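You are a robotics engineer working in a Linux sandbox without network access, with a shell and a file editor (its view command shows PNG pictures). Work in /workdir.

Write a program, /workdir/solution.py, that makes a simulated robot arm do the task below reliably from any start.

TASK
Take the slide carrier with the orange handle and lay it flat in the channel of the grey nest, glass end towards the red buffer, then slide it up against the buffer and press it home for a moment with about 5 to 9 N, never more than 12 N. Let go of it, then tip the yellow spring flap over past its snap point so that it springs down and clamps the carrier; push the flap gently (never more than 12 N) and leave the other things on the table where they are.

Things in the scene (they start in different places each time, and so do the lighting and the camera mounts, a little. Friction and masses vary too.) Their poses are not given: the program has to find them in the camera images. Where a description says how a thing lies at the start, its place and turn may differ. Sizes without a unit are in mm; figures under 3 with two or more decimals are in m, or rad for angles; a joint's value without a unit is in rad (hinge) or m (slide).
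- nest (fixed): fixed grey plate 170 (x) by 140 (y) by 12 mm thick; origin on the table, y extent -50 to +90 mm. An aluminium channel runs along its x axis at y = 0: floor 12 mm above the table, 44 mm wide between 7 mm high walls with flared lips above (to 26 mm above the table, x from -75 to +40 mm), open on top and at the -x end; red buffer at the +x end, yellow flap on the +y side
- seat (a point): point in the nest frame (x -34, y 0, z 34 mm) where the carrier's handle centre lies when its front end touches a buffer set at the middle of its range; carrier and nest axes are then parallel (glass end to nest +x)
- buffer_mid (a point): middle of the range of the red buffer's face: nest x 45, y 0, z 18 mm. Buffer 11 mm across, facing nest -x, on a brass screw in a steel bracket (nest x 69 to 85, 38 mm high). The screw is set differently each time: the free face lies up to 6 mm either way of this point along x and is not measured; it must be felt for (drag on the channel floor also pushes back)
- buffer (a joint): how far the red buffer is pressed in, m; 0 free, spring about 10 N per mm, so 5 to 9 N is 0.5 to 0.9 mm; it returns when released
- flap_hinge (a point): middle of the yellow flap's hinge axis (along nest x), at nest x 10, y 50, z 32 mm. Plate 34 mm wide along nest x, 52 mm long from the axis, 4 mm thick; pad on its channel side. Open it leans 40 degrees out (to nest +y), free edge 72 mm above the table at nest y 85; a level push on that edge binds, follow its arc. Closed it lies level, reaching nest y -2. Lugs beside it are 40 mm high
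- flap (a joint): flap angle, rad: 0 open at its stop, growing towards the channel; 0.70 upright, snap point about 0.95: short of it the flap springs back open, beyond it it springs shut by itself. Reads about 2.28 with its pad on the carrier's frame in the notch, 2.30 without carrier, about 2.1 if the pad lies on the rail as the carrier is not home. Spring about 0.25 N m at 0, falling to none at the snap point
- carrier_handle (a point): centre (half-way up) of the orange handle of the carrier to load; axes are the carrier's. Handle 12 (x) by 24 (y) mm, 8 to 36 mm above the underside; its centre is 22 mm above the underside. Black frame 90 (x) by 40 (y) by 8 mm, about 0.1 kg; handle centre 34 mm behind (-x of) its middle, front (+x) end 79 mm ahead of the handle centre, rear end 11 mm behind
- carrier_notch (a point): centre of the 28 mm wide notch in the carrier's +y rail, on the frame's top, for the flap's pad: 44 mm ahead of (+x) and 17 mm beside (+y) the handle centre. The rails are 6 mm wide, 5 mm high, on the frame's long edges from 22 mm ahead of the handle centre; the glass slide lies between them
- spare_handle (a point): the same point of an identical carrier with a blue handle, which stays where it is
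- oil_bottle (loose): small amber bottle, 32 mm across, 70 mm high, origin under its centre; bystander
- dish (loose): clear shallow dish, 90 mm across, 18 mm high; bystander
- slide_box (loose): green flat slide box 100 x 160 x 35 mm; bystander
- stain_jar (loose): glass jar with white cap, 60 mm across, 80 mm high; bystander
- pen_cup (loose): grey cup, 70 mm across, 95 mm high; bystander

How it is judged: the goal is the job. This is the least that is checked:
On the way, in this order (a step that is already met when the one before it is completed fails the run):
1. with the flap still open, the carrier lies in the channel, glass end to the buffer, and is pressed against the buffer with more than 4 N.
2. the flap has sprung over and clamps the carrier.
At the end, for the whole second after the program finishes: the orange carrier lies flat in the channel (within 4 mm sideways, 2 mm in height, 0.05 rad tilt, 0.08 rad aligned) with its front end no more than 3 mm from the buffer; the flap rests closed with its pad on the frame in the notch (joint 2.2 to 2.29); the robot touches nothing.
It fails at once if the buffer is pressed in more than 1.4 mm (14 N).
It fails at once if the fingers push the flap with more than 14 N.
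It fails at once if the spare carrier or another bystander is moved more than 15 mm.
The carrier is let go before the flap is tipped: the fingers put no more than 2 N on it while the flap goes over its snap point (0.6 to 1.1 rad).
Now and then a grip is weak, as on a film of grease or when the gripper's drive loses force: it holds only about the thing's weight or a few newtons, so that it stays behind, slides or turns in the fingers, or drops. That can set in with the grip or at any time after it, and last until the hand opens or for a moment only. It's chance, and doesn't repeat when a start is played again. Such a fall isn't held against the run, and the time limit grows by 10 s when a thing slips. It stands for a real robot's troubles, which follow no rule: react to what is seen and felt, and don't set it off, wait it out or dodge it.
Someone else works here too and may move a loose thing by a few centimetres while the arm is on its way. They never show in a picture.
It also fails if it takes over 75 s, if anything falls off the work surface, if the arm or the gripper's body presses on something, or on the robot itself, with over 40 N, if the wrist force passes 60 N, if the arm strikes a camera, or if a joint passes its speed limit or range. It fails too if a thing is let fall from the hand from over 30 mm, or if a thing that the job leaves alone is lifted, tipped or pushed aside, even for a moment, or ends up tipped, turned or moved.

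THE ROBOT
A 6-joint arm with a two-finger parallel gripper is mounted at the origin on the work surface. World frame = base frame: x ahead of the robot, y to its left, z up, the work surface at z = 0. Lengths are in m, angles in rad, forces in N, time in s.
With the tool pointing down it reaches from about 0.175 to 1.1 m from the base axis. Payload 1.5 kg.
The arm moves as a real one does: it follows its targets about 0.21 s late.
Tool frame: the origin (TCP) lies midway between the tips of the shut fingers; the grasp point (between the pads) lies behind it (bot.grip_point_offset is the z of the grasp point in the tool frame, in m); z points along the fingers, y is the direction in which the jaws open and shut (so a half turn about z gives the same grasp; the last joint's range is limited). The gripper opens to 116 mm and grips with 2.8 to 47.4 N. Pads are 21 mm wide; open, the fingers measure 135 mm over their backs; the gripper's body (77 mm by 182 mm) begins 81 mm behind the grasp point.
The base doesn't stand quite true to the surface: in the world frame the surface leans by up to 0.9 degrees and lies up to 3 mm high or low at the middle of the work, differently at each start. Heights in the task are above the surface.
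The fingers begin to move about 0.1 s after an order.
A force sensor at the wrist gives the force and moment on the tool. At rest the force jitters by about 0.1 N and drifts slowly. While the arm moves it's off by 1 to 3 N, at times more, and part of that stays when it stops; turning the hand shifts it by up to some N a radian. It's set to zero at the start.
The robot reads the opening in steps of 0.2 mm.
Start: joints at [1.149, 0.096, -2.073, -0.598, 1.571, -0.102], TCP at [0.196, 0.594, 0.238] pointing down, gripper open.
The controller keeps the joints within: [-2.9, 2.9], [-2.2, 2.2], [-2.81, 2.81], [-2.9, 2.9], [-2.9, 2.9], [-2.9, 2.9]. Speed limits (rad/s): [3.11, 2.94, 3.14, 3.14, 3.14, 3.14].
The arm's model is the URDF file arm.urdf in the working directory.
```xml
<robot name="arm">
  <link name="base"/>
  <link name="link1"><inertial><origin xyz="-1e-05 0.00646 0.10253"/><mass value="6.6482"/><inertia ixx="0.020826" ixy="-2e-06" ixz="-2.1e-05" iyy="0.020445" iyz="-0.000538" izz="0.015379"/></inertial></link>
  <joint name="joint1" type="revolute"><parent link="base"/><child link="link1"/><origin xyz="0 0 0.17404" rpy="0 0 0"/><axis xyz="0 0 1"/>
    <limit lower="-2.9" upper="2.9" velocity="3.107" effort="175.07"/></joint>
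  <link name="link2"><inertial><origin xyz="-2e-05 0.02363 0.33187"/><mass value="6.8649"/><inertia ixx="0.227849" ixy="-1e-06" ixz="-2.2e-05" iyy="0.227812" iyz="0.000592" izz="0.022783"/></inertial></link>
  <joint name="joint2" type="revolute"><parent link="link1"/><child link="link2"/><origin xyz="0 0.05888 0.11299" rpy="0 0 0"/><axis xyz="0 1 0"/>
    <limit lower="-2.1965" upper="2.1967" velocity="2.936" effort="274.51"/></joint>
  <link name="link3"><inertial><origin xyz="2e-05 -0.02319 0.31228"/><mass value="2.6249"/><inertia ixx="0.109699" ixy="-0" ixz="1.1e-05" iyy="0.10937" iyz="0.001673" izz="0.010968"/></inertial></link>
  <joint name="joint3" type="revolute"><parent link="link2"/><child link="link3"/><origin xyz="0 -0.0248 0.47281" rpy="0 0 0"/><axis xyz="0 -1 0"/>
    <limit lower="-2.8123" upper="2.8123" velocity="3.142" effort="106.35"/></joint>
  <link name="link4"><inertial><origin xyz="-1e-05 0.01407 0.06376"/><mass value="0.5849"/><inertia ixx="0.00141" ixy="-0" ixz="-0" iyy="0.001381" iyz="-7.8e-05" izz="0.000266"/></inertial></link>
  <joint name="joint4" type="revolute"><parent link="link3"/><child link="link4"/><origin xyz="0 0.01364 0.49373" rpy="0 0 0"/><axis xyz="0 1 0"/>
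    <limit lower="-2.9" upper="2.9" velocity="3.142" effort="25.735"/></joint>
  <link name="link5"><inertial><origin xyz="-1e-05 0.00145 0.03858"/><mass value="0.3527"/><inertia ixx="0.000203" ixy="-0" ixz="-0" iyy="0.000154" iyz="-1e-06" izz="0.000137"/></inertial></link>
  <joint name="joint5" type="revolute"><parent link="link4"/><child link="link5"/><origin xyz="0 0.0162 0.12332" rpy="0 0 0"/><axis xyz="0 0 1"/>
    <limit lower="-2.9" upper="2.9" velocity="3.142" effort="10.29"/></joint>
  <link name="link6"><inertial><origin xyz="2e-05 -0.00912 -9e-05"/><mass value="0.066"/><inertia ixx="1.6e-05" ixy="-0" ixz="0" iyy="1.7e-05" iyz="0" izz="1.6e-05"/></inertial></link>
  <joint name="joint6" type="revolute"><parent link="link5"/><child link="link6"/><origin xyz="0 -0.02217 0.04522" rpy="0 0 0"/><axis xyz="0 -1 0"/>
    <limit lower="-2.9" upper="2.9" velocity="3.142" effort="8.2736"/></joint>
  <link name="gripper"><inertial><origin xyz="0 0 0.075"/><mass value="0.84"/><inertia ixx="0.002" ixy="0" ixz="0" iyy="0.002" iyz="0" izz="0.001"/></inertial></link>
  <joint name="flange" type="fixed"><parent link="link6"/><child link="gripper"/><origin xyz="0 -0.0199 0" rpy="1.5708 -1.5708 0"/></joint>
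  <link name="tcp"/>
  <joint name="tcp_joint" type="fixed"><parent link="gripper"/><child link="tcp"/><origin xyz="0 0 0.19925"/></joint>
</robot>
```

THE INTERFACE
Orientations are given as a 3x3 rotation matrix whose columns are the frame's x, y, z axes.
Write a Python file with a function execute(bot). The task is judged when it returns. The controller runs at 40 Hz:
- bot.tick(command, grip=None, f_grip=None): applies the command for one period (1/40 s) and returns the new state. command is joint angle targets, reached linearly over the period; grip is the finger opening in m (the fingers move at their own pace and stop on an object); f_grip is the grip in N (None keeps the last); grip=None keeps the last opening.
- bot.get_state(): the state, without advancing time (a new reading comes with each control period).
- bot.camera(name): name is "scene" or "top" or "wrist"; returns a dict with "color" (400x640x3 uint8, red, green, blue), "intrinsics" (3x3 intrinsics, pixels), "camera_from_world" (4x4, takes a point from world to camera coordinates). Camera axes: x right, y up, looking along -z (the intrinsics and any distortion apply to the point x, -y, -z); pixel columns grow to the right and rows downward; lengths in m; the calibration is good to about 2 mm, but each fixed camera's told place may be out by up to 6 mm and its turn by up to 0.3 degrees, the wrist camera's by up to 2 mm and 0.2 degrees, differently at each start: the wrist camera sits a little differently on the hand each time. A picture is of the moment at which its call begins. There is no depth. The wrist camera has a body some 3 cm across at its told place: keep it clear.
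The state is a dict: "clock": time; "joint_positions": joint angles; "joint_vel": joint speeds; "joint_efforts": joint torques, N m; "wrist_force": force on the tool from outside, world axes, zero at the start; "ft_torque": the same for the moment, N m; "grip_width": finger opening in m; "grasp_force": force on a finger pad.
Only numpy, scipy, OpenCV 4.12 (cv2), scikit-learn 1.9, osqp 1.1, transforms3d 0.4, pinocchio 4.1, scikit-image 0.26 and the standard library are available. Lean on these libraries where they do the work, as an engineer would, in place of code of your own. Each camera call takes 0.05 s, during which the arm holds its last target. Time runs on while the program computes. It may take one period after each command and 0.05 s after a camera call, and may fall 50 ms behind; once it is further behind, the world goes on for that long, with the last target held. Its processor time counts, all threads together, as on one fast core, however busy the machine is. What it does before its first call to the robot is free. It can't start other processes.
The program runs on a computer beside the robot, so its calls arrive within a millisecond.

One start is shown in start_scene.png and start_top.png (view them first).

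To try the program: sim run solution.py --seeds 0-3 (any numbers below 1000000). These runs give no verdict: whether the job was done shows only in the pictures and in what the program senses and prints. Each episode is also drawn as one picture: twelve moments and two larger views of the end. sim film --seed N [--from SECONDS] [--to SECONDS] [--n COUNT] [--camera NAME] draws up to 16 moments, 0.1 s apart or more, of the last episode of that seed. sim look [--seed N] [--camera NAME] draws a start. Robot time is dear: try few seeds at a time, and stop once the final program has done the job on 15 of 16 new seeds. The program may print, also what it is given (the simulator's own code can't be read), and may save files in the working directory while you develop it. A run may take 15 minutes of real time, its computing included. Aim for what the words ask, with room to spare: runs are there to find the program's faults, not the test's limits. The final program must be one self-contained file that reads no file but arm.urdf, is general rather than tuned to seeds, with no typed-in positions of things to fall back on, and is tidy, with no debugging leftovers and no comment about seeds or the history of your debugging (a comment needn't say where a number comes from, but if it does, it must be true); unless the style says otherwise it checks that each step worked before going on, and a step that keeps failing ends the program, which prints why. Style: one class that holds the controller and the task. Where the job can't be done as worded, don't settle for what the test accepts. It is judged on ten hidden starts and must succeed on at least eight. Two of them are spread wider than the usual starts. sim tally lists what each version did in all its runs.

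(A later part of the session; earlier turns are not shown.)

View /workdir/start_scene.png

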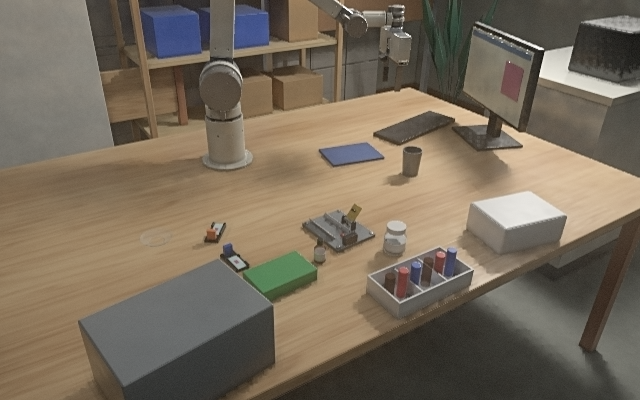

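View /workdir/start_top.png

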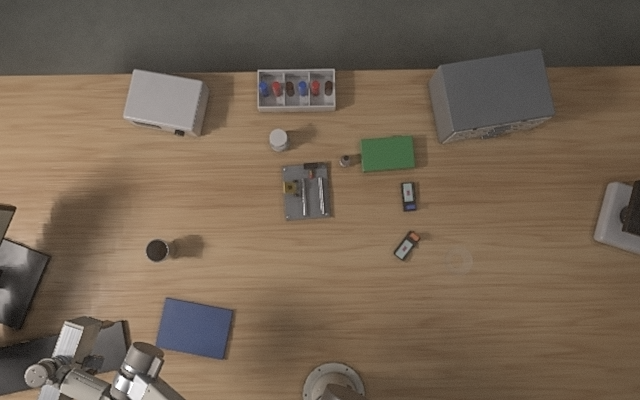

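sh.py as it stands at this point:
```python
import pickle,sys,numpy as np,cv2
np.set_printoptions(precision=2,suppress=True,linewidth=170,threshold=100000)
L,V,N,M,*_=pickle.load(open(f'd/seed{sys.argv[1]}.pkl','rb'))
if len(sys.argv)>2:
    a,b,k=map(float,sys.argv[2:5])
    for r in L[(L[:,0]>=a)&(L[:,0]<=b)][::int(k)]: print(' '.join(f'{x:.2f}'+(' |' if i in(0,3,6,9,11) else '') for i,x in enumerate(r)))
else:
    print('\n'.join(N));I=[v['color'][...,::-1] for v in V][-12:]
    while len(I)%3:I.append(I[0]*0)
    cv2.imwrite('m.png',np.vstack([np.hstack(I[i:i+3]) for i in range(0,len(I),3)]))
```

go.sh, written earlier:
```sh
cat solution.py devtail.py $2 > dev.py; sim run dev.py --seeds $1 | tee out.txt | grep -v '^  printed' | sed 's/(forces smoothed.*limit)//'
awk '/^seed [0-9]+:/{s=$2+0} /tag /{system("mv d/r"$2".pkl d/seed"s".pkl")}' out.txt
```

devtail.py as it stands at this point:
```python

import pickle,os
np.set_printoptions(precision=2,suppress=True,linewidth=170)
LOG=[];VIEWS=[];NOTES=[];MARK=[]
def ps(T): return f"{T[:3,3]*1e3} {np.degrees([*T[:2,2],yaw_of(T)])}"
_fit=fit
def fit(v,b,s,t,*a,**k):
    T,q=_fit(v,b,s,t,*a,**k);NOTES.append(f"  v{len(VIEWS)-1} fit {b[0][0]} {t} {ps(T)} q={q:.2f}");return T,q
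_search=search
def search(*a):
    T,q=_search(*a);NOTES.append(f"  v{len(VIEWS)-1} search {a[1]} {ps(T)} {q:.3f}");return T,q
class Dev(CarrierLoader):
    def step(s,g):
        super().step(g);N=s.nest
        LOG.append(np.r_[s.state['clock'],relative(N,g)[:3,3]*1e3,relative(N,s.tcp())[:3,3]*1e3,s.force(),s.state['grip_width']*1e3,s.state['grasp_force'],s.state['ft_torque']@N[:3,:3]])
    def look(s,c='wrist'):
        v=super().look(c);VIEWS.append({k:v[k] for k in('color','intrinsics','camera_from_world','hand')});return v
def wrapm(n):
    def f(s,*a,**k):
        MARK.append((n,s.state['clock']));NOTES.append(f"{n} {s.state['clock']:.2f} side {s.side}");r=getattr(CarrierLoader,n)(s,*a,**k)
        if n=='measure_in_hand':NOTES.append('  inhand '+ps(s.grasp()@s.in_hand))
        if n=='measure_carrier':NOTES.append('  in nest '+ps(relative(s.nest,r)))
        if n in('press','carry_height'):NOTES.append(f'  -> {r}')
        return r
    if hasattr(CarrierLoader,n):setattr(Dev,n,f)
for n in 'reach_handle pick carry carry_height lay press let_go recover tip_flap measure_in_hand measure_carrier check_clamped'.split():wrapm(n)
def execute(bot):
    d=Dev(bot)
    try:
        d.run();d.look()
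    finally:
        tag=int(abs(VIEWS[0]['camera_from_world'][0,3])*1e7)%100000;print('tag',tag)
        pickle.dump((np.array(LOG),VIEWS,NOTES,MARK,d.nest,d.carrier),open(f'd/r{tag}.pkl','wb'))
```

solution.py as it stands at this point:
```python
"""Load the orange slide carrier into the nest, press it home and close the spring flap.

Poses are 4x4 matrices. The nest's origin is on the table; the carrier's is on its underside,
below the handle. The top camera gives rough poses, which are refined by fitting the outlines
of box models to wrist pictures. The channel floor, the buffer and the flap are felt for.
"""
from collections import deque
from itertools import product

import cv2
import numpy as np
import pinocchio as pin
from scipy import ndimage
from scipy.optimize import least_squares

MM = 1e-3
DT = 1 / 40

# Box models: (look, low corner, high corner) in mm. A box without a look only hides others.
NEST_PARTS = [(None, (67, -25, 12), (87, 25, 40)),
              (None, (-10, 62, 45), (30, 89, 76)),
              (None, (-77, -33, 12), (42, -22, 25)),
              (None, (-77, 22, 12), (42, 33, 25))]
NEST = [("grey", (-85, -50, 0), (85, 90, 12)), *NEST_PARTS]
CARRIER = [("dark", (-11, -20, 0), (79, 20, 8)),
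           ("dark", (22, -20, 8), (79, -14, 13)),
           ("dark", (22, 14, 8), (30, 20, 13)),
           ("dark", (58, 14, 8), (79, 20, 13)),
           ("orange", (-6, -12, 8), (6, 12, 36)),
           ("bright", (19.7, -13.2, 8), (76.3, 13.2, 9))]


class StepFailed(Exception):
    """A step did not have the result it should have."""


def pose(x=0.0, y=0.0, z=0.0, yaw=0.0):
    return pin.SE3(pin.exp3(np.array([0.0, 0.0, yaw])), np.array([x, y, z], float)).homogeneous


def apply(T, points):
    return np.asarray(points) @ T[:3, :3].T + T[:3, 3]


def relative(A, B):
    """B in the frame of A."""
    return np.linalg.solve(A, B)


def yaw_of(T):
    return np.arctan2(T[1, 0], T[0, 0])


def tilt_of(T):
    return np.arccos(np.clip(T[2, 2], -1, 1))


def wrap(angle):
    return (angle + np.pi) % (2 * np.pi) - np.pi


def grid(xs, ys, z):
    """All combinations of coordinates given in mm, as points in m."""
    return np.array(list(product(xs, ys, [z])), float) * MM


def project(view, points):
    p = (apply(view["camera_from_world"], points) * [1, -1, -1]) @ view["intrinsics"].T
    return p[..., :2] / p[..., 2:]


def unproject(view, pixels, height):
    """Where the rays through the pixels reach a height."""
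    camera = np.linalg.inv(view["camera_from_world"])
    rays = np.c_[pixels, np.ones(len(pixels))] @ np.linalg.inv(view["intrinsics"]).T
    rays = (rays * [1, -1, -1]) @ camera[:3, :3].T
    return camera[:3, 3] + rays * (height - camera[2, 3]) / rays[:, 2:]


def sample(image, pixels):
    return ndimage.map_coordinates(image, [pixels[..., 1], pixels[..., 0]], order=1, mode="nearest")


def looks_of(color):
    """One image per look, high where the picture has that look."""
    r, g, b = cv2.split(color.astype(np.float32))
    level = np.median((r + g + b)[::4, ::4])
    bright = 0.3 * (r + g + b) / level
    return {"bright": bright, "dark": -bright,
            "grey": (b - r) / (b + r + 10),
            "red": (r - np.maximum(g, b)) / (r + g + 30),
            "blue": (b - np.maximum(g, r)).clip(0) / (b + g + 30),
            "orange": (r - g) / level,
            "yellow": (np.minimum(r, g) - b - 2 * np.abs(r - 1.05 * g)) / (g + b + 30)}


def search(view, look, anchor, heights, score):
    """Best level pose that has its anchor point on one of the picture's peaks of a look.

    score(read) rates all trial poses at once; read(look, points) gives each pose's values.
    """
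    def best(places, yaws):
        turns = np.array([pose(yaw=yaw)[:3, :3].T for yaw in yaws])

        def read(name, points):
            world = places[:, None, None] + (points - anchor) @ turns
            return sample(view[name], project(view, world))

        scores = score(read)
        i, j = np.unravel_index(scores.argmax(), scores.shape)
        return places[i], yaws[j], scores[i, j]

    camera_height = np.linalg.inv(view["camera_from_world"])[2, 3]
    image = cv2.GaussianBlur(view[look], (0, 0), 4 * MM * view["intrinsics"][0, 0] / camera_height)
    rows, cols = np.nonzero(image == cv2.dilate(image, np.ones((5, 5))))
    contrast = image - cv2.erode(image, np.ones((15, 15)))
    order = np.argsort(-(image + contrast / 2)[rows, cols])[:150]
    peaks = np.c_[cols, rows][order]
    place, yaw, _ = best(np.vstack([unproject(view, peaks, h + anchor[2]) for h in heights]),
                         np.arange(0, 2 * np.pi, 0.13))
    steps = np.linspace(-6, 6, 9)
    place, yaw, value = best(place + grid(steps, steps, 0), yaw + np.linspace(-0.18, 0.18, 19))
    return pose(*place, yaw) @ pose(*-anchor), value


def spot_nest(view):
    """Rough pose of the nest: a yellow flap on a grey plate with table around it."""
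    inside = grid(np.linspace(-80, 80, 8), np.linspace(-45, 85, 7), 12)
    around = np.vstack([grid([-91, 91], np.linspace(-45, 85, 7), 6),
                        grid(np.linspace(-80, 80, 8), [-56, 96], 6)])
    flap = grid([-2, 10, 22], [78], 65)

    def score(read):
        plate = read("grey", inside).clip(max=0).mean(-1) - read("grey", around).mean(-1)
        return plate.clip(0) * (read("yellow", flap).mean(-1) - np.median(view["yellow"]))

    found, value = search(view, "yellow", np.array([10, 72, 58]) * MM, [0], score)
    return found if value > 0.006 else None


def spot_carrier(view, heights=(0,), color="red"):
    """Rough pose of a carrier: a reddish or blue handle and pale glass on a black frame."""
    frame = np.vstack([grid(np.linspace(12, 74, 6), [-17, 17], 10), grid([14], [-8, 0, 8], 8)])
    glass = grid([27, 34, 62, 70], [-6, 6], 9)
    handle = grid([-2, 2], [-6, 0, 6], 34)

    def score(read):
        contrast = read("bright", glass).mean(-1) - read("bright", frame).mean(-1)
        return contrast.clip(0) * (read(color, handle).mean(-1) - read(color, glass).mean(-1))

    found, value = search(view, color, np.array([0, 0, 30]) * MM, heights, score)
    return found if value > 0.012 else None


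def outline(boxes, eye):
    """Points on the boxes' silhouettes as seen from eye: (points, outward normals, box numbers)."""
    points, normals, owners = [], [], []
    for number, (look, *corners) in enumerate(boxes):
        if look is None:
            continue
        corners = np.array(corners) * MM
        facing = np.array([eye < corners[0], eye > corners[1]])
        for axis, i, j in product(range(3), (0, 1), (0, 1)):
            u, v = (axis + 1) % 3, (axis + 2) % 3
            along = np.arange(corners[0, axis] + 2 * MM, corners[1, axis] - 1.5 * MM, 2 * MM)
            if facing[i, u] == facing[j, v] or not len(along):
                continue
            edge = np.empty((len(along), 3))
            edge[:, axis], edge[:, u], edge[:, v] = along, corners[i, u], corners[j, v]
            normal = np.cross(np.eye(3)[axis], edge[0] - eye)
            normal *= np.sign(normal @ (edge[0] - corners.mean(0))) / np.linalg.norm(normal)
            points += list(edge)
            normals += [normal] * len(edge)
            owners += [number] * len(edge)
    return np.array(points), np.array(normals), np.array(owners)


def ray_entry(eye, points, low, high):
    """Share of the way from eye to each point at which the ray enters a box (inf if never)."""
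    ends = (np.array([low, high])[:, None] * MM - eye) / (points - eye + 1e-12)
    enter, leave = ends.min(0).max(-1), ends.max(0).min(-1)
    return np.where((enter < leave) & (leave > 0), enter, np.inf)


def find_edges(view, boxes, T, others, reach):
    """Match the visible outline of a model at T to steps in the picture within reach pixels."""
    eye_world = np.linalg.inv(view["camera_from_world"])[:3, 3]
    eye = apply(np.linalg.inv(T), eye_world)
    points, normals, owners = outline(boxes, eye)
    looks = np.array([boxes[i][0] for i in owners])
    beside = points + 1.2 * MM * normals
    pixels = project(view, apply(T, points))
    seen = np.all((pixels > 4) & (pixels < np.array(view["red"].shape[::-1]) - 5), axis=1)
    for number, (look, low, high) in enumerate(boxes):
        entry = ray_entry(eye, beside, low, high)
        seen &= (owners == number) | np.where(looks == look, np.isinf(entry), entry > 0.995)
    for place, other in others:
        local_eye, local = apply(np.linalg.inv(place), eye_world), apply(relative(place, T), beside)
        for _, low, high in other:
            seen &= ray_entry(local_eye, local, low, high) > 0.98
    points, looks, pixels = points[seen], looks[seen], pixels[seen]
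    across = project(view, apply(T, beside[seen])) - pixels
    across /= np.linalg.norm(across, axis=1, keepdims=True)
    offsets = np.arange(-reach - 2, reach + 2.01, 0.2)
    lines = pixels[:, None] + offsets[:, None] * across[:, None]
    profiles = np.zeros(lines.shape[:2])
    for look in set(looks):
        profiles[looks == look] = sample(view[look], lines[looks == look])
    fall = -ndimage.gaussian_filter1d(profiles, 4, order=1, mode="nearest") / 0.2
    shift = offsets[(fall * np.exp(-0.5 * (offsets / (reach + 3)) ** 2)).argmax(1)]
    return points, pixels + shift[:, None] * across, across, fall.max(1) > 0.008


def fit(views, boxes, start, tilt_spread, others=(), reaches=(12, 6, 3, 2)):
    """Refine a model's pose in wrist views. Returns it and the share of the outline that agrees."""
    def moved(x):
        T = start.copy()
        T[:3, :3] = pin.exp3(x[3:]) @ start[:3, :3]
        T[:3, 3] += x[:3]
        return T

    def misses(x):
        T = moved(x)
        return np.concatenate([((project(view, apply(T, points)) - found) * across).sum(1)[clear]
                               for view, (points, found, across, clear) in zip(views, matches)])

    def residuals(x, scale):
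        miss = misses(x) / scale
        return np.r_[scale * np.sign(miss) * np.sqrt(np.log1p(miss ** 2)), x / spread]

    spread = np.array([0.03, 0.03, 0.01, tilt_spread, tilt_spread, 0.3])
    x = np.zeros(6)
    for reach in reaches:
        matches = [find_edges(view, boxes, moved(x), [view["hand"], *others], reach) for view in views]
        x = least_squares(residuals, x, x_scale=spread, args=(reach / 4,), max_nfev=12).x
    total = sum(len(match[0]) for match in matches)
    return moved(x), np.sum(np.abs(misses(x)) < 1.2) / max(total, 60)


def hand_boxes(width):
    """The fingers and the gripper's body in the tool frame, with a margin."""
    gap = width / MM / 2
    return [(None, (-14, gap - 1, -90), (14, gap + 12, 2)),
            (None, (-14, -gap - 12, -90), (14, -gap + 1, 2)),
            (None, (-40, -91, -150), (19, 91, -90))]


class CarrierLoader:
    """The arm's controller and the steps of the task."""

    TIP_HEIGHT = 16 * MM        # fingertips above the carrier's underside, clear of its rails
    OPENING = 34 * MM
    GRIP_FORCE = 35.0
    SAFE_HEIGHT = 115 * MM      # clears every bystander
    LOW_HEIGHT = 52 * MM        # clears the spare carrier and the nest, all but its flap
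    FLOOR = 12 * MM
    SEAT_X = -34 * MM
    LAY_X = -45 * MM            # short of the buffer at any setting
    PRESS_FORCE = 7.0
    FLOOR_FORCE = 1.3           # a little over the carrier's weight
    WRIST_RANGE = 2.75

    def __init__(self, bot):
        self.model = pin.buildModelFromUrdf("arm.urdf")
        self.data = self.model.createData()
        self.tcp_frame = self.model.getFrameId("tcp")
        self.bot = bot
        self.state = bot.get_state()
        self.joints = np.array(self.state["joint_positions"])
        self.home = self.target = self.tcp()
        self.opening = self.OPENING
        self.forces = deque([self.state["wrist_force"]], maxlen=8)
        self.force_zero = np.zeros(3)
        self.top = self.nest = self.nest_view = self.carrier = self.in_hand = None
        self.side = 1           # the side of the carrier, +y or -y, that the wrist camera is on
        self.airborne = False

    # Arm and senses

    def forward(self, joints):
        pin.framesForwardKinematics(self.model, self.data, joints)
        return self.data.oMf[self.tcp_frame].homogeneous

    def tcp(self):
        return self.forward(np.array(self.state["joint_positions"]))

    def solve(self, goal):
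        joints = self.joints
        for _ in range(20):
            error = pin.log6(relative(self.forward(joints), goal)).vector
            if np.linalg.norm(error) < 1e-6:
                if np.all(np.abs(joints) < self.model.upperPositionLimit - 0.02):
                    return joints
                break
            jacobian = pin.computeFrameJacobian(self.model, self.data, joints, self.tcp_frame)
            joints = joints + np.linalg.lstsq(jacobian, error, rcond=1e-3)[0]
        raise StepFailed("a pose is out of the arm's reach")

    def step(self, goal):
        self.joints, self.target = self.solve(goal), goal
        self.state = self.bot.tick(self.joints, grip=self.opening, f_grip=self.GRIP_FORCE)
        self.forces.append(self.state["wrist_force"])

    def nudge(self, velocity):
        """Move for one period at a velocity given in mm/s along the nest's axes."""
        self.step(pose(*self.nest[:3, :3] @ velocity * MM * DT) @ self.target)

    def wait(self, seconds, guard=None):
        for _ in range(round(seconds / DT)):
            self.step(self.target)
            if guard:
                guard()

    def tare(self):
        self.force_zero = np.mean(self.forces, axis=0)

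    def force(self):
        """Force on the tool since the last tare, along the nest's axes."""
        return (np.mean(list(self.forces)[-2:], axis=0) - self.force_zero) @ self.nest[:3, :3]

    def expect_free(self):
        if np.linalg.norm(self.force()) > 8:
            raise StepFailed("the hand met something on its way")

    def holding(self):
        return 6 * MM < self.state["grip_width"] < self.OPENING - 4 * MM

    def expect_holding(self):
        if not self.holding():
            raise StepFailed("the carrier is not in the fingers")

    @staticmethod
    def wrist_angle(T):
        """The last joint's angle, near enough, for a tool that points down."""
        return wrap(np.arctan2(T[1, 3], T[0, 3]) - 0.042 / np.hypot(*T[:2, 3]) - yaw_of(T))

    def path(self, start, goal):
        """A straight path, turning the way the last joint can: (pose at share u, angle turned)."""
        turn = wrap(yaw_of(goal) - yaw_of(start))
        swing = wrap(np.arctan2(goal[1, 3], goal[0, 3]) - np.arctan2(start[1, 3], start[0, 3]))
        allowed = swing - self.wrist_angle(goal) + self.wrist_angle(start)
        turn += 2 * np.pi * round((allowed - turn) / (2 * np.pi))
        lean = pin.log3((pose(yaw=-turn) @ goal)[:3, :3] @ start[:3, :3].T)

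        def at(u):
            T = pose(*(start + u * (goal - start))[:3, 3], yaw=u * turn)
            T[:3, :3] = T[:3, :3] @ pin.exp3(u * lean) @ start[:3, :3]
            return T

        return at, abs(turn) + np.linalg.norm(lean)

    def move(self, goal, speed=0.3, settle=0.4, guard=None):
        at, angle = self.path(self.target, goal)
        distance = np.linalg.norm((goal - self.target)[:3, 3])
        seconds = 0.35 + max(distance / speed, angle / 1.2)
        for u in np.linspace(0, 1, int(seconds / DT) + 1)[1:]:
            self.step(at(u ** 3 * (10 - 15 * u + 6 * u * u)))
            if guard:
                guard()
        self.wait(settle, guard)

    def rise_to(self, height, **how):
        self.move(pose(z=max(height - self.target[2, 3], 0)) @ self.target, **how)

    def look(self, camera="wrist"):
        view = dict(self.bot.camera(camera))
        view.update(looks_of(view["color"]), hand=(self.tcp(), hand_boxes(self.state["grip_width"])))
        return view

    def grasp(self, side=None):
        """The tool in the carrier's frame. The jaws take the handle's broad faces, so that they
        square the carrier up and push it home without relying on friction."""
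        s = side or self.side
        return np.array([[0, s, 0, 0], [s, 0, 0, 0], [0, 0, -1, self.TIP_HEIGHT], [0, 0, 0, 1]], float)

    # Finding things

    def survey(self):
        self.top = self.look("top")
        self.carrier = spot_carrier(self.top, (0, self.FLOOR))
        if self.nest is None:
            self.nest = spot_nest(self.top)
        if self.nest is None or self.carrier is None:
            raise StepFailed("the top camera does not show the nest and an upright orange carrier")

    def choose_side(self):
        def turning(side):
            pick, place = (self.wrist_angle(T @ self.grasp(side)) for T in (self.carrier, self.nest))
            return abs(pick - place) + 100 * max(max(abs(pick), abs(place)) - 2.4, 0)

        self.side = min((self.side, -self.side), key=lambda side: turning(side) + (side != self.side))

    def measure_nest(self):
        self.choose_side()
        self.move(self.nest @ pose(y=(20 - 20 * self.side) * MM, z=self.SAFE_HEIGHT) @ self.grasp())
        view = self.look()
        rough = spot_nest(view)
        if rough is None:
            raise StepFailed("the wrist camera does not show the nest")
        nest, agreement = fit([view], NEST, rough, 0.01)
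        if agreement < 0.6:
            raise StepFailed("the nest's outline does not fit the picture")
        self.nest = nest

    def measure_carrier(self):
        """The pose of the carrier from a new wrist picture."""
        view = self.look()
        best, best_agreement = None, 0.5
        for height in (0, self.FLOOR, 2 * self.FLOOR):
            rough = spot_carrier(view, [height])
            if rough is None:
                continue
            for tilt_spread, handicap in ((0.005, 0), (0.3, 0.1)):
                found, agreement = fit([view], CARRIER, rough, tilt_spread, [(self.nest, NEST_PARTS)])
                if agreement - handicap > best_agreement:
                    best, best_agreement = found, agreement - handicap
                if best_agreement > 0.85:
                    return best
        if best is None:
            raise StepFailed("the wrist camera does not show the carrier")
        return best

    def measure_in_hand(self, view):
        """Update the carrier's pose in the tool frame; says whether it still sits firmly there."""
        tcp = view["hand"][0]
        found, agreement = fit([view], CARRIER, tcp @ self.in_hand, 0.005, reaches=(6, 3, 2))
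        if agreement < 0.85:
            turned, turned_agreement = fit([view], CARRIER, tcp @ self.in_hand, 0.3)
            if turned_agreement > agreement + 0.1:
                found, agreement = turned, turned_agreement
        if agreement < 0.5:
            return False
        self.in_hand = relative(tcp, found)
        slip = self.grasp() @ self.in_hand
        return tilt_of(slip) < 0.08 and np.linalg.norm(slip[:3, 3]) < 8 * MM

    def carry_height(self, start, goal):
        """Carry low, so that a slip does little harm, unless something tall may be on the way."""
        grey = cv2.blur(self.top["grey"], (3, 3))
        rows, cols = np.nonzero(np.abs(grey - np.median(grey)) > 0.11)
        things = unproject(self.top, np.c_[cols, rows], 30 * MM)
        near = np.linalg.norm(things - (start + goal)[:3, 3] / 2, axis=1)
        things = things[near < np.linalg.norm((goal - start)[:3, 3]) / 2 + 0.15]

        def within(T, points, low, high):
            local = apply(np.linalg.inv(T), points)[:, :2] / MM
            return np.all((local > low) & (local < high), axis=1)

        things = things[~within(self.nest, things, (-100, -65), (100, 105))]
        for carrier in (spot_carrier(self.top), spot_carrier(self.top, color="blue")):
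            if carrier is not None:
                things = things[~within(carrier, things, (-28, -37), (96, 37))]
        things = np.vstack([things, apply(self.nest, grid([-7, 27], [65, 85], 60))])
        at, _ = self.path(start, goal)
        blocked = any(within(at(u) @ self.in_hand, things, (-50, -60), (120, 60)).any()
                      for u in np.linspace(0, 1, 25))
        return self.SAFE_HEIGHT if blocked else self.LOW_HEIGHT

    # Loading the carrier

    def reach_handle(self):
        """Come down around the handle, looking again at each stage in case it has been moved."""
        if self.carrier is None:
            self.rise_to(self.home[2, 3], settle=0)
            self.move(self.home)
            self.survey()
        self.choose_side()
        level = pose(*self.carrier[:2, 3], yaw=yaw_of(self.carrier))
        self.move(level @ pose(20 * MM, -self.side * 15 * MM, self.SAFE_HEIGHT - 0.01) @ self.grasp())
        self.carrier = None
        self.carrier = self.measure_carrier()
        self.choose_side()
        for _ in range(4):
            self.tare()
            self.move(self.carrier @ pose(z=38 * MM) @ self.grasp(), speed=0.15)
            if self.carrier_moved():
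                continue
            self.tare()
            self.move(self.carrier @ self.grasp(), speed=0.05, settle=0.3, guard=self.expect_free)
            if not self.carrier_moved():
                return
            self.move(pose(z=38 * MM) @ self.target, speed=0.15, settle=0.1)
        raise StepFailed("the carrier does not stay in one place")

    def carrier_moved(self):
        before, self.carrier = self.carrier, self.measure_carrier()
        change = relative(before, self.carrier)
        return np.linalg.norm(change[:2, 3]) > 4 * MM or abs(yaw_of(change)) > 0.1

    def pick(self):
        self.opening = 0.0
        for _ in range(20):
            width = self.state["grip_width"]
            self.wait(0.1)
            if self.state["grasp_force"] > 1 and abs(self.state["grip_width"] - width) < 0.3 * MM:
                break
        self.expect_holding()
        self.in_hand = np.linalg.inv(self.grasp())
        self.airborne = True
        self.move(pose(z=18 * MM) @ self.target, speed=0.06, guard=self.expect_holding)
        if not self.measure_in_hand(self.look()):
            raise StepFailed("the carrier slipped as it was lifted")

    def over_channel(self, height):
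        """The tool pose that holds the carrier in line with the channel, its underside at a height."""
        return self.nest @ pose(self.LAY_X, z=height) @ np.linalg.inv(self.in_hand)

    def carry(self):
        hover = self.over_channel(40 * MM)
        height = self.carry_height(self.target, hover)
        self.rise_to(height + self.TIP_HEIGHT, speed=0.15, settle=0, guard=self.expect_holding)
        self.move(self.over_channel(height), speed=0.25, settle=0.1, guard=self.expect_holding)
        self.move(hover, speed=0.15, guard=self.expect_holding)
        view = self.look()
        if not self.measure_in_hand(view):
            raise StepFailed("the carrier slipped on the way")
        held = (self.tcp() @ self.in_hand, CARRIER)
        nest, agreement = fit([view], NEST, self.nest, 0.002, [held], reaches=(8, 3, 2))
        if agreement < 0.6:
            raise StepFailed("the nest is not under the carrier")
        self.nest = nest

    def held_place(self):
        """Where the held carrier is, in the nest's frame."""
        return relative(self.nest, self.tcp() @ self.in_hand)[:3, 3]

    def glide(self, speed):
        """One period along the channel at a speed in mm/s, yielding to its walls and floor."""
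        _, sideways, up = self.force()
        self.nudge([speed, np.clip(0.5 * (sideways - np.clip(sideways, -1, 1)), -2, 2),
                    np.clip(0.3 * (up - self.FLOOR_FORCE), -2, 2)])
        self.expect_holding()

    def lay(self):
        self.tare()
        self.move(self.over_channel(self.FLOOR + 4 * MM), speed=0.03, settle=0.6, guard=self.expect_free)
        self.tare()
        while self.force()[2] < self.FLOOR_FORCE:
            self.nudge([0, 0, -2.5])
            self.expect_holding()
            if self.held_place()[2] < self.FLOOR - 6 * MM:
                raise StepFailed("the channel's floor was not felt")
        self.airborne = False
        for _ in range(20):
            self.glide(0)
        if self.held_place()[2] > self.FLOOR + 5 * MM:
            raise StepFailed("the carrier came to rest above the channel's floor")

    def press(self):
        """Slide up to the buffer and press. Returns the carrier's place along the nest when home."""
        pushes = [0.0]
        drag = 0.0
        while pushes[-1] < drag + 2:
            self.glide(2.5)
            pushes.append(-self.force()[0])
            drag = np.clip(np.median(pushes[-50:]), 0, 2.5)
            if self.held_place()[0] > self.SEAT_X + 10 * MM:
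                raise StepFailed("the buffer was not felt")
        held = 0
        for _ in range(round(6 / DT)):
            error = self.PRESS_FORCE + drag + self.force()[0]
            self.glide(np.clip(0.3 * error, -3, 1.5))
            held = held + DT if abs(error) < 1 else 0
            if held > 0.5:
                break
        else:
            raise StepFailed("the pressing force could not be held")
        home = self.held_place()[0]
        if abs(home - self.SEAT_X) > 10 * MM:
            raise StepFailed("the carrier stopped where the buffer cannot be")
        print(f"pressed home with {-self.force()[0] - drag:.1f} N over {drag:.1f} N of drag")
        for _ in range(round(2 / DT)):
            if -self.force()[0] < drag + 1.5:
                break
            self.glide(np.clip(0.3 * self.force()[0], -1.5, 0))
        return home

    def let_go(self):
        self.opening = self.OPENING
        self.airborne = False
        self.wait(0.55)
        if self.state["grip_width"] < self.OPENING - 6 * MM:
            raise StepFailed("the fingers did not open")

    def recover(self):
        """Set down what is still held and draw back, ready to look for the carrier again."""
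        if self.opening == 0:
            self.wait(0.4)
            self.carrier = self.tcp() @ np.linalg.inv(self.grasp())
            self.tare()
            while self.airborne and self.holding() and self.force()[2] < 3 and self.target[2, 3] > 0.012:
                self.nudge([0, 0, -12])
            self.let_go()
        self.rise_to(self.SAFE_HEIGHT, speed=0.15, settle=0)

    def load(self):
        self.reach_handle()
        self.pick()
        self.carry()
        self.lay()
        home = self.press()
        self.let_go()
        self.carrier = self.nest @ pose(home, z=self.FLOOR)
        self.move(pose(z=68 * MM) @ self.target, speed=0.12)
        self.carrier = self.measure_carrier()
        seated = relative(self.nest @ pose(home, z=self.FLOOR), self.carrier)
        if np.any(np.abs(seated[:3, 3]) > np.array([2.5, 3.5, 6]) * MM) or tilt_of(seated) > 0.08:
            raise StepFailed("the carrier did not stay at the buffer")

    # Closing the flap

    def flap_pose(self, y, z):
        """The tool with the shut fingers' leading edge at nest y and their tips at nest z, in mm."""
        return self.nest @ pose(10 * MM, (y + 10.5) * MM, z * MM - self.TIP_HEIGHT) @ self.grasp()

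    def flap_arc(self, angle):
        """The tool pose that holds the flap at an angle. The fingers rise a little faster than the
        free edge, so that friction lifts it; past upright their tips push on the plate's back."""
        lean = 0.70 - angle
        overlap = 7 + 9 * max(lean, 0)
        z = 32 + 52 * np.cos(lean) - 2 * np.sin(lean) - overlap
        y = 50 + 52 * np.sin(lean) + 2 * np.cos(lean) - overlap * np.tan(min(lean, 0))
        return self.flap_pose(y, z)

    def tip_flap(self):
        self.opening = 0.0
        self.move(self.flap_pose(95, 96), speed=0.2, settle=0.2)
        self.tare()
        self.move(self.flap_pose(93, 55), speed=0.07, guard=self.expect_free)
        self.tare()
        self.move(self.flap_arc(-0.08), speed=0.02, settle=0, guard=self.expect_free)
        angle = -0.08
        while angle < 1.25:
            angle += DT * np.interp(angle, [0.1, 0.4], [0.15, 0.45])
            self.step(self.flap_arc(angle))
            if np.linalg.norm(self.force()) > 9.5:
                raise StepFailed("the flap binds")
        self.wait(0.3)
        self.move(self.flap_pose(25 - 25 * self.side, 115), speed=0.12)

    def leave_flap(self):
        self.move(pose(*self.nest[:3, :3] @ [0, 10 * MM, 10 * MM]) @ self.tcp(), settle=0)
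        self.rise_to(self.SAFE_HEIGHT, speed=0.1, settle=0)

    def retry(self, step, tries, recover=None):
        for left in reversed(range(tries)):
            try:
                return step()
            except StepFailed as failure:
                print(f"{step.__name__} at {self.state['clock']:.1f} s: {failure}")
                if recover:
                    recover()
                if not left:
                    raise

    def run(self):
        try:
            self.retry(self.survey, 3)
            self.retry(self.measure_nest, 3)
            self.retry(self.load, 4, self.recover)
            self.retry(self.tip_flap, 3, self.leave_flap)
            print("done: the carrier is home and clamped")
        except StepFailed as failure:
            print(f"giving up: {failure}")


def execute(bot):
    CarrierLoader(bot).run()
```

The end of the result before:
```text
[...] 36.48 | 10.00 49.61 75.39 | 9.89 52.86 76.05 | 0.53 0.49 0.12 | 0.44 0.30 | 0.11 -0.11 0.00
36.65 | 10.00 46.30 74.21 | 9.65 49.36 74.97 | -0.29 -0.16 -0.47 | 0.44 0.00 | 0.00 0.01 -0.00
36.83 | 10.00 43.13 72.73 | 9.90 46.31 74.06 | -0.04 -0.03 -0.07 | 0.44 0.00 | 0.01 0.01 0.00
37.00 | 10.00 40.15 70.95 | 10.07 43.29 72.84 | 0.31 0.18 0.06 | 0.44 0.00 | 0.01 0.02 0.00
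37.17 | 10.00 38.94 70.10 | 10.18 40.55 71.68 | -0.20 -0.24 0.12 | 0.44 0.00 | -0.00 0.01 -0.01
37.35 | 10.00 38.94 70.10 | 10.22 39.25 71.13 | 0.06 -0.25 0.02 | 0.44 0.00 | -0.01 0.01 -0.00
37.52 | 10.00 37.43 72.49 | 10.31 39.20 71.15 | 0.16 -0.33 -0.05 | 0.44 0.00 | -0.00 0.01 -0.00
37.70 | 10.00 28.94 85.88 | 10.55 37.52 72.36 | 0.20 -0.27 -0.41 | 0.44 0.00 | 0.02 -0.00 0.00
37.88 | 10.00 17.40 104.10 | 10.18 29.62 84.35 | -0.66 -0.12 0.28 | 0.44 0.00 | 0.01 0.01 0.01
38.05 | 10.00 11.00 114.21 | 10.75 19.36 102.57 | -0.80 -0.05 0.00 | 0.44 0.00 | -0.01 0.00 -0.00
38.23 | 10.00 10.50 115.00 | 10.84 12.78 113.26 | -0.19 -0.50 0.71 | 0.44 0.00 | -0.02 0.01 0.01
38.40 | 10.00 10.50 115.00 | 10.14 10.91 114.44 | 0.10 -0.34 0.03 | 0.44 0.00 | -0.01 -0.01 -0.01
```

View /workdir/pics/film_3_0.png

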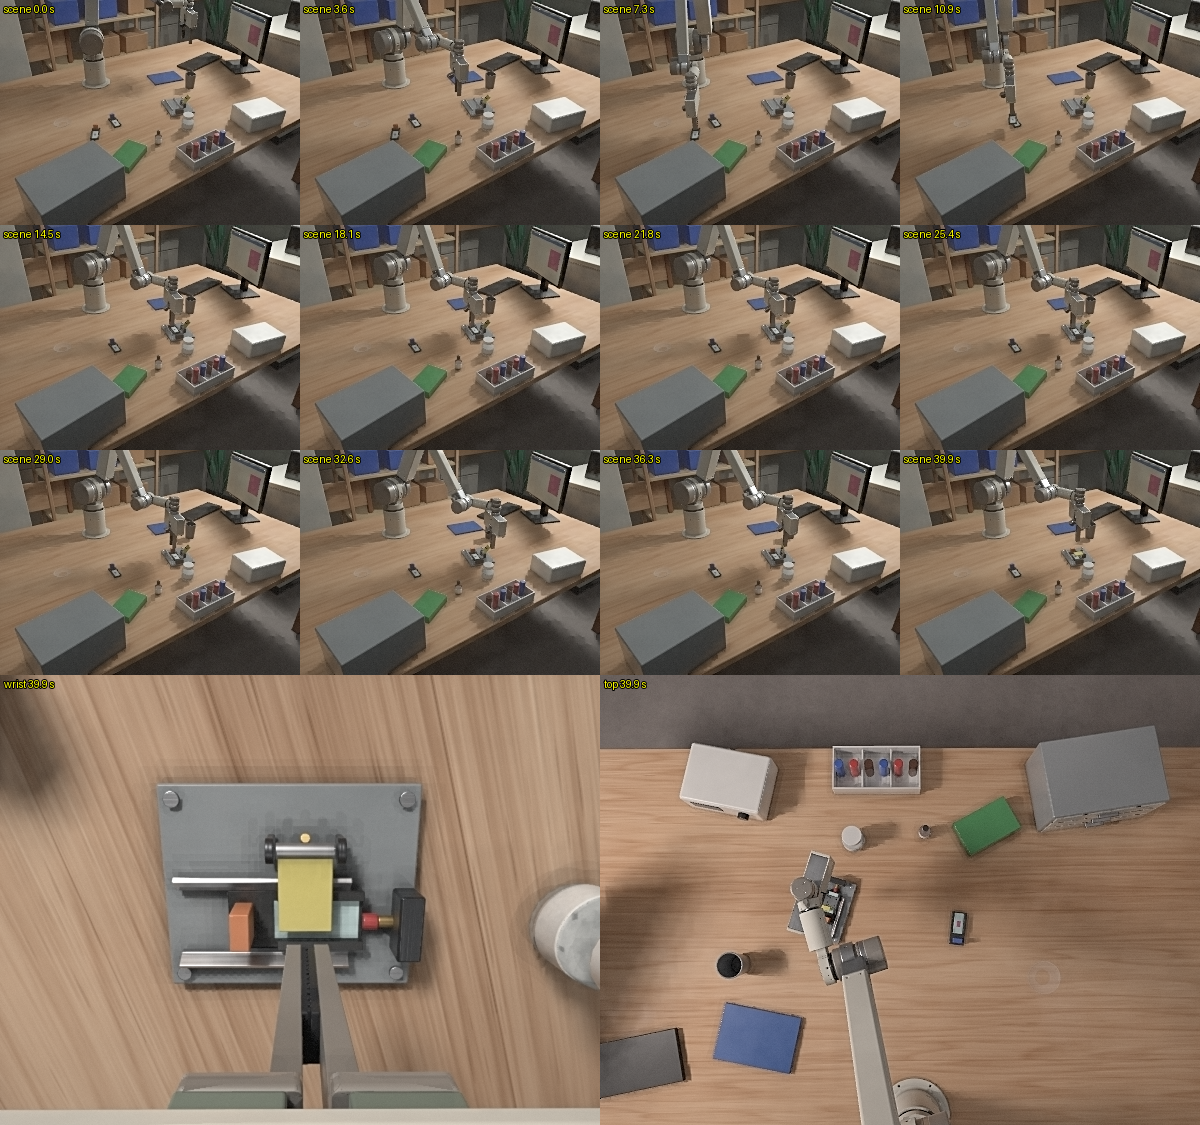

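```bash
cd /workdir; python - <<'E'
s=open('solution.py').read()
def rep(a,b):
    global s
    assert s.count(a)==1,a
    s=s.replace(a,b)
def between(a,b,new):
    global s
    i=s.index(a);j=s.index(b,i);s=s[:i]+new+s[j:]
rep("LAY_X = -45 * MM            # short of the buffer at any setting","HOVER_X = -67 * MM")
rep('''(76.3, 13.2, 9))]
''','''(76.3, 13.2, 9))]
FLAP = [("yellow", (-17, -2, 0), (17, 2, 52)), (None, (-24, -8, -8), (24, 8, 8))]
''')
rep('''    steps = np.linspace(-6, 6, 9)
    place, yaw, value = best(place + grid(steps, steps, 0), yaw + np.linspace(-0.18, 0.18, 19))
''','''    for span in (12, 8, 3):
        steps = np.linspace(-span, span, 7)
        place, yaw, value = best(place + grid(steps, steps, 0), yaw + np.linspace(-span, span, 13) / 50)
''')
between("    def over_channel","    def carry(self",'''    def over_channel(self, x, height):
        """The tool pose that holds the carrier in line with the channel, its underside at a height."""
        return self.nest @ pose(x, z=height) @ np.linalg.inv(self.in_hand)

''')
rep("self.over_channel(40 * MM)","self.over_channel(self.HOVER_X, 40 * MM)")
rep("self.over_channel(height), speed=0.25, settle=0.1, guard","self.over_channel(self.HOVER_X, height), speed=0.25, settle=0.1, guard")
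rep('''    @staticmethod
    def wrist''','''    def expect_firm(self):
        """Fingers that have been prised apart would ram the buffer when their force came back."""
        if (abs(self.state["grip_width"] - self.held_width) > 0.7 * MM
                or self.state["grasp_force"] < self.GRIP_FORCE / 2):
            raise StepFailed("the grip has gone slack")

    @staticmethod
    def wrist''')
rep("self.top = self.nest = self.nest_view = self.carrier = self.in_hand = None","self.top = self.nest = self.carrier = self.in_hand = self.held_width = None")
between("    def glide","    def recover",'''    def glide(self, speed, climb=None):
        """One period along the channel, in mm/s, yielding to its walls and (by default) its floor."""
        _, sideways, up = self.force()
        if climb is None:
            climb = np.clip(0.2 * (up - self.FLOOR_FORCE), -1, 2)
        self.nudge([speed, np.clip(0.4 * (sideways - np.clip(sideways, -0.7, 0.7)), -2, 2), climb])
        self.expect_firm()

    def lay(self):
        """Land the carrier on a forward slope: the joints stick for a while if they have to reverse."""
        self.wait(0.2)
        self.tare()
        self.move(self.over_channel(self.HOVER_X + 6 * MM, self.FLOOR + 3 * MM),
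                  speed=0.025, settle=0, guard=self.expect_free)
        self.expect_holding()
        self.held_width = self.state["grip_width"]
        for _ in range(round(4 / DT)):
            self.glide(4, climb=-2)
            _, sideways, up = self.force()
            if up > self.FLOOR_FORCE + 0.5 * abs(sideways):
                break
        else:
            raise StepFailed("the channel's floor was not felt")
        self.airborne = False
        for _ in range(6):
            self.glide(4, climb=2)      # take back what the target had run ahead of the arm
        if self.held_place()[2] > self.FLOOR + 4 * MM:
            raise StepFailed("the carrier came to rest above the channel's floor")

    def slide(self):
        """Slide on until the buffer is felt. Returns the drag on the way there."""
        pushes = deque([0.0] * 10, maxlen=50)
        for _ in range(round(14 / DT)):
            to_seat = self.SEAT_X - self.held_place()[0]
            if to_seat < -10 * MM:
                break
            lead = (self.target - self.tcp())[:3, 3] @ self.nest[:3, 0]
            self.glide(0 if lead > 2.5 * MM else 5 if to_seat > 10 * MM else 2.5)
            pushes.append(-self.force()[0])
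            drag = np.clip(np.median(pushes), -1.5, 2.5)
            if pushes[-1] > (drag + 2 if to_seat < 9 * MM else self.PRESS_FORCE):
                return drag
        raise StepFailed("the buffer was not felt")

    def press(self, drag):
        """Press the carrier home. Returns its pose there."""
        held = 0
        for _ in range(round(9 / DT)):
            force = -self.force()[0] - drag
            held = held + DT if abs(force - self.PRESS_FORCE) < 1.2 else 0
            if held > 0.7:
                break
            self.glide(np.clip(0.35 * (self.PRESS_FORCE - force), -3, 2))
        else:
            raise StepFailed("the pressing force could not be held")
        home = self.held_place()[0]
        if abs(home - self.SEAT_X) > 10 * MM:
            raise StepFailed("the carrier stopped where the buffer cannot be")
        print(f"pressed home with {force:.1f} N over {drag:.1f} N of drag")
        return self.nest @ pose(home - force / self.BUFFER_STIFFNESS, z=self.FLOOR)

    def let_go(self):
        """Ease the fingers apart first, so that the buffer's spring does not kick the carrier back."""
        if self.holding():
            for opening in self.state["grip_width"] + np.linspace(0, 3.5, 24) * MM:
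                self.opening = opening
                self.step(self.target)
        self.opening = self.OPENING
        self.airborne = False
        self.wait(0.5)
        if self.state["grip_width"] < self.OPENING - 8 * MM:
            raise StepFailed("the fingers did not open")

''')
rep("    FLOOR_FORCE =","    BUFFER_STIFFNESS = 10 / MM\n    FLOOR_FORCE =")
between("        home = self.press()","    # Closing",'''        self.carrier = self.seated = self.press(self.slide())
        self.let_go()
        self.move(pose(z=68 * MM) @ self.target, speed=0.12)
        self.expect_seated()

    def expect_seated(self):
        self.carrier = self.measure_carrier()
        offset = relative(self.seated, self.carrier)
        if np.any(np.abs(offset[:3, 3]) > np.array([2.5, 4, 6]) * MM) or tilt_of(offset) > 0.08:
            raise StepFailed("the carrier does not lie flat against the buffer")

''')
rep("        self.side = 1  ","        self.seated = None      # the carrier's pose when it just touches the buffer\n        self.side = 1  ")
rep('''        self.move(self.flap_pose(25 - 25 * self.side, 115), speed=0.12)
''','''        self.rise_to(self.SAFE_HEIGHT, speed=0.15, settle=0)
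        aside = pose(65 * MM, (30 * self.side - 5) * MM, self.SAFE_HEIGHT - self.TIP_HEIGHT)
        self.move(self.nest @ aside @ self.grasp(), speed=0.15, settle=0.5)
        if self.measure_flap() < 2.19:
            raise StepFailed("the flap is not down in the carrier's notch")

    def measure_flap(self):
        """The flap's angle, if it is near the shut end of its range, and otherwise zero."""
        view = self.look()
        nest, _ = fit([view], NEST, self.nest, 0.002, reaches=(6, 2))

        def miss(angle):
            T = nest @ pose(10 * MM, 50 * MM, 32 * MM)
            T[:3, :3] = T[:3, :3] @ pin.exp3(np.array([angle - 0.70, 0, 0]))
            points, found, _, clear = find_edges(view, FLAP, T, [view["hand"]], 5)
            return np.where(clear, np.linalg.norm(found - project(view, apply(T, points)), axis=1), 7).mean()

        angle = min(np.arange(1.9, 2.4, 0.02), key=miss)
        return angle if miss(angle) < 2 else 0.0
''')
rep("        self.move(self.flap_pose(95, 96), speed=0.2, settle=0.2)","        self.move(self.flap_pose(95, 100), speed=0.2, settle=0.2)")
rep('''            print("done''','''            self.retry(self.expect_seated, 2)
            print("done''')
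open('solution.py','w').write(s)
d=open('devtail.py').read().replace("('press','carry_height')","('slide','carry_height','measure_flap')").replace('check_clamped','slide measure_flap').replace("        return r\n","""        if n=='measure_flap':print('flap',round(r,2))
        if n=='carry_height':print('carry',round(r,3),'side',s.side)
        if n=='press':print('home',relative(s.nest,r)[0,3].round(4), 'held',s.held_place()*1e3)
        if n=='measure_carrier' and s.seated is not None:print('seat',ps(relative(s.seated,r)))
        if n in('tip_flap','press'):
            A=np.array(LOG);t0=[t for m,t in MARK if m==(n if n=='tip_flap' else 'lay')][-1];F=A[A[:,0]>t0+.3,7:10];print(n,'peak',np.abs(F).max(0),np.linalg.norm(F,axis=1).max().round(1))
        return r
""").replace("d.run();d.look()","d.run()")
open('devtail.py','w').write(d)
E
bash go.sh 1-3; python sh.py 3;  python sh.py 1 12 28 7
```

View /workdir/m.png

```text
seed 1: ran (6.26 s, 0.38 s of it while the program computed)
  peaks : {'wrist_N': 0.58, 'joint_speed': 0.42}
    measure_nest at 3.1 s: the nest's outline does not fit the picture
    measure_nest at 4.0 s: the nest's outline does not fit the picture
    measure_nest at 4.8 s: the nest's outline does not fit the picture
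    giving up: the nest's outline does not fit the picture
    tag 43969
seed 2: ran (60.33 s, 0.25 s of it while the program computed)
  peaks : {'wrist_N': 24.04, 'joint_speed': 0.51}; upsets: ['carrier was moved 19 mm at 3.8 s']
    carry 0.052 side 1
    pressed home with 7.4 N over 0.8 N of drag
    home -0.0327 held [-31.95  -0.33  13.93]
    press peak [10.7   1.38 22.93] 25.3
    seat [-0.38  0.54  0.62] [-0.09 -0.01  0.01]
    flap 2.16
    f at 38.0 s: the flap is not down in the carrier's notch
    flap 2.16
    f at 48.1 s: the flap is not down in the carrier's notch
    flap 2.16
    f at 58.2 s: the flap is not down in the carrier's notch
    giving up: the flap is not down in the carrier's notch
    tag 15797
seed 3: ran (7.3 s, 0.35 s of it while the program computed)
  peaks : {'wrist_N': 0.73, 'joint_speed': 0.32}; upsets: ['carrier was moved 25 mm at 2.7 s']
    measure_nest at 4.2 s: the nest's outline does not fit the picture
    measure_nest at 5.0 s: the nest's outline does not fit the picture
    measure_nest at 5.9 s: the nest's outline does not fit the picture
    giving up: the nest's outline does not fit the picture
    tag 9318
seed 1 drawn, picture: /workdir/pics/film_6_1.png
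seed 2 drawn, picture: /workdir/pics/film_6_2.png
seed 3 drawn, picture: /workdir/pics/film_6_3.png
3 run
  v0 search red [ 657.76 -273.82    0.  ] [  0.     0.   178.38] 0.055
  v0 search yellow [ 764.29 -212.37    0.  ] [ 0.    0.   88.24] 0.023
  v1 search yellow [ 773.29 -206.44   -0.  ] [ 0.    0.   81.36] 0.010
  v1 fit grey 0.01 [ 780.95 -203.66    4.32] [-0.36 -0.33 88.79] q=0.52
  v2 search yellow [ 777.1  -212.03    0.  ] [ 0.   0.  78.5] 0.008
  v2 fit grey 0.01 [ 785.6  -200.57   16.07] [-0.33 -0.18 88.87] q=0.50
  v3 search yellow [ 773.48 -206.82   -0.  ] [ 0.    0.   81.36] 0.009
  v3 fit grey 0.01 [ 781.03 -203.63    4.38] [-0.34 -0.31 88.78] q=0.52
```

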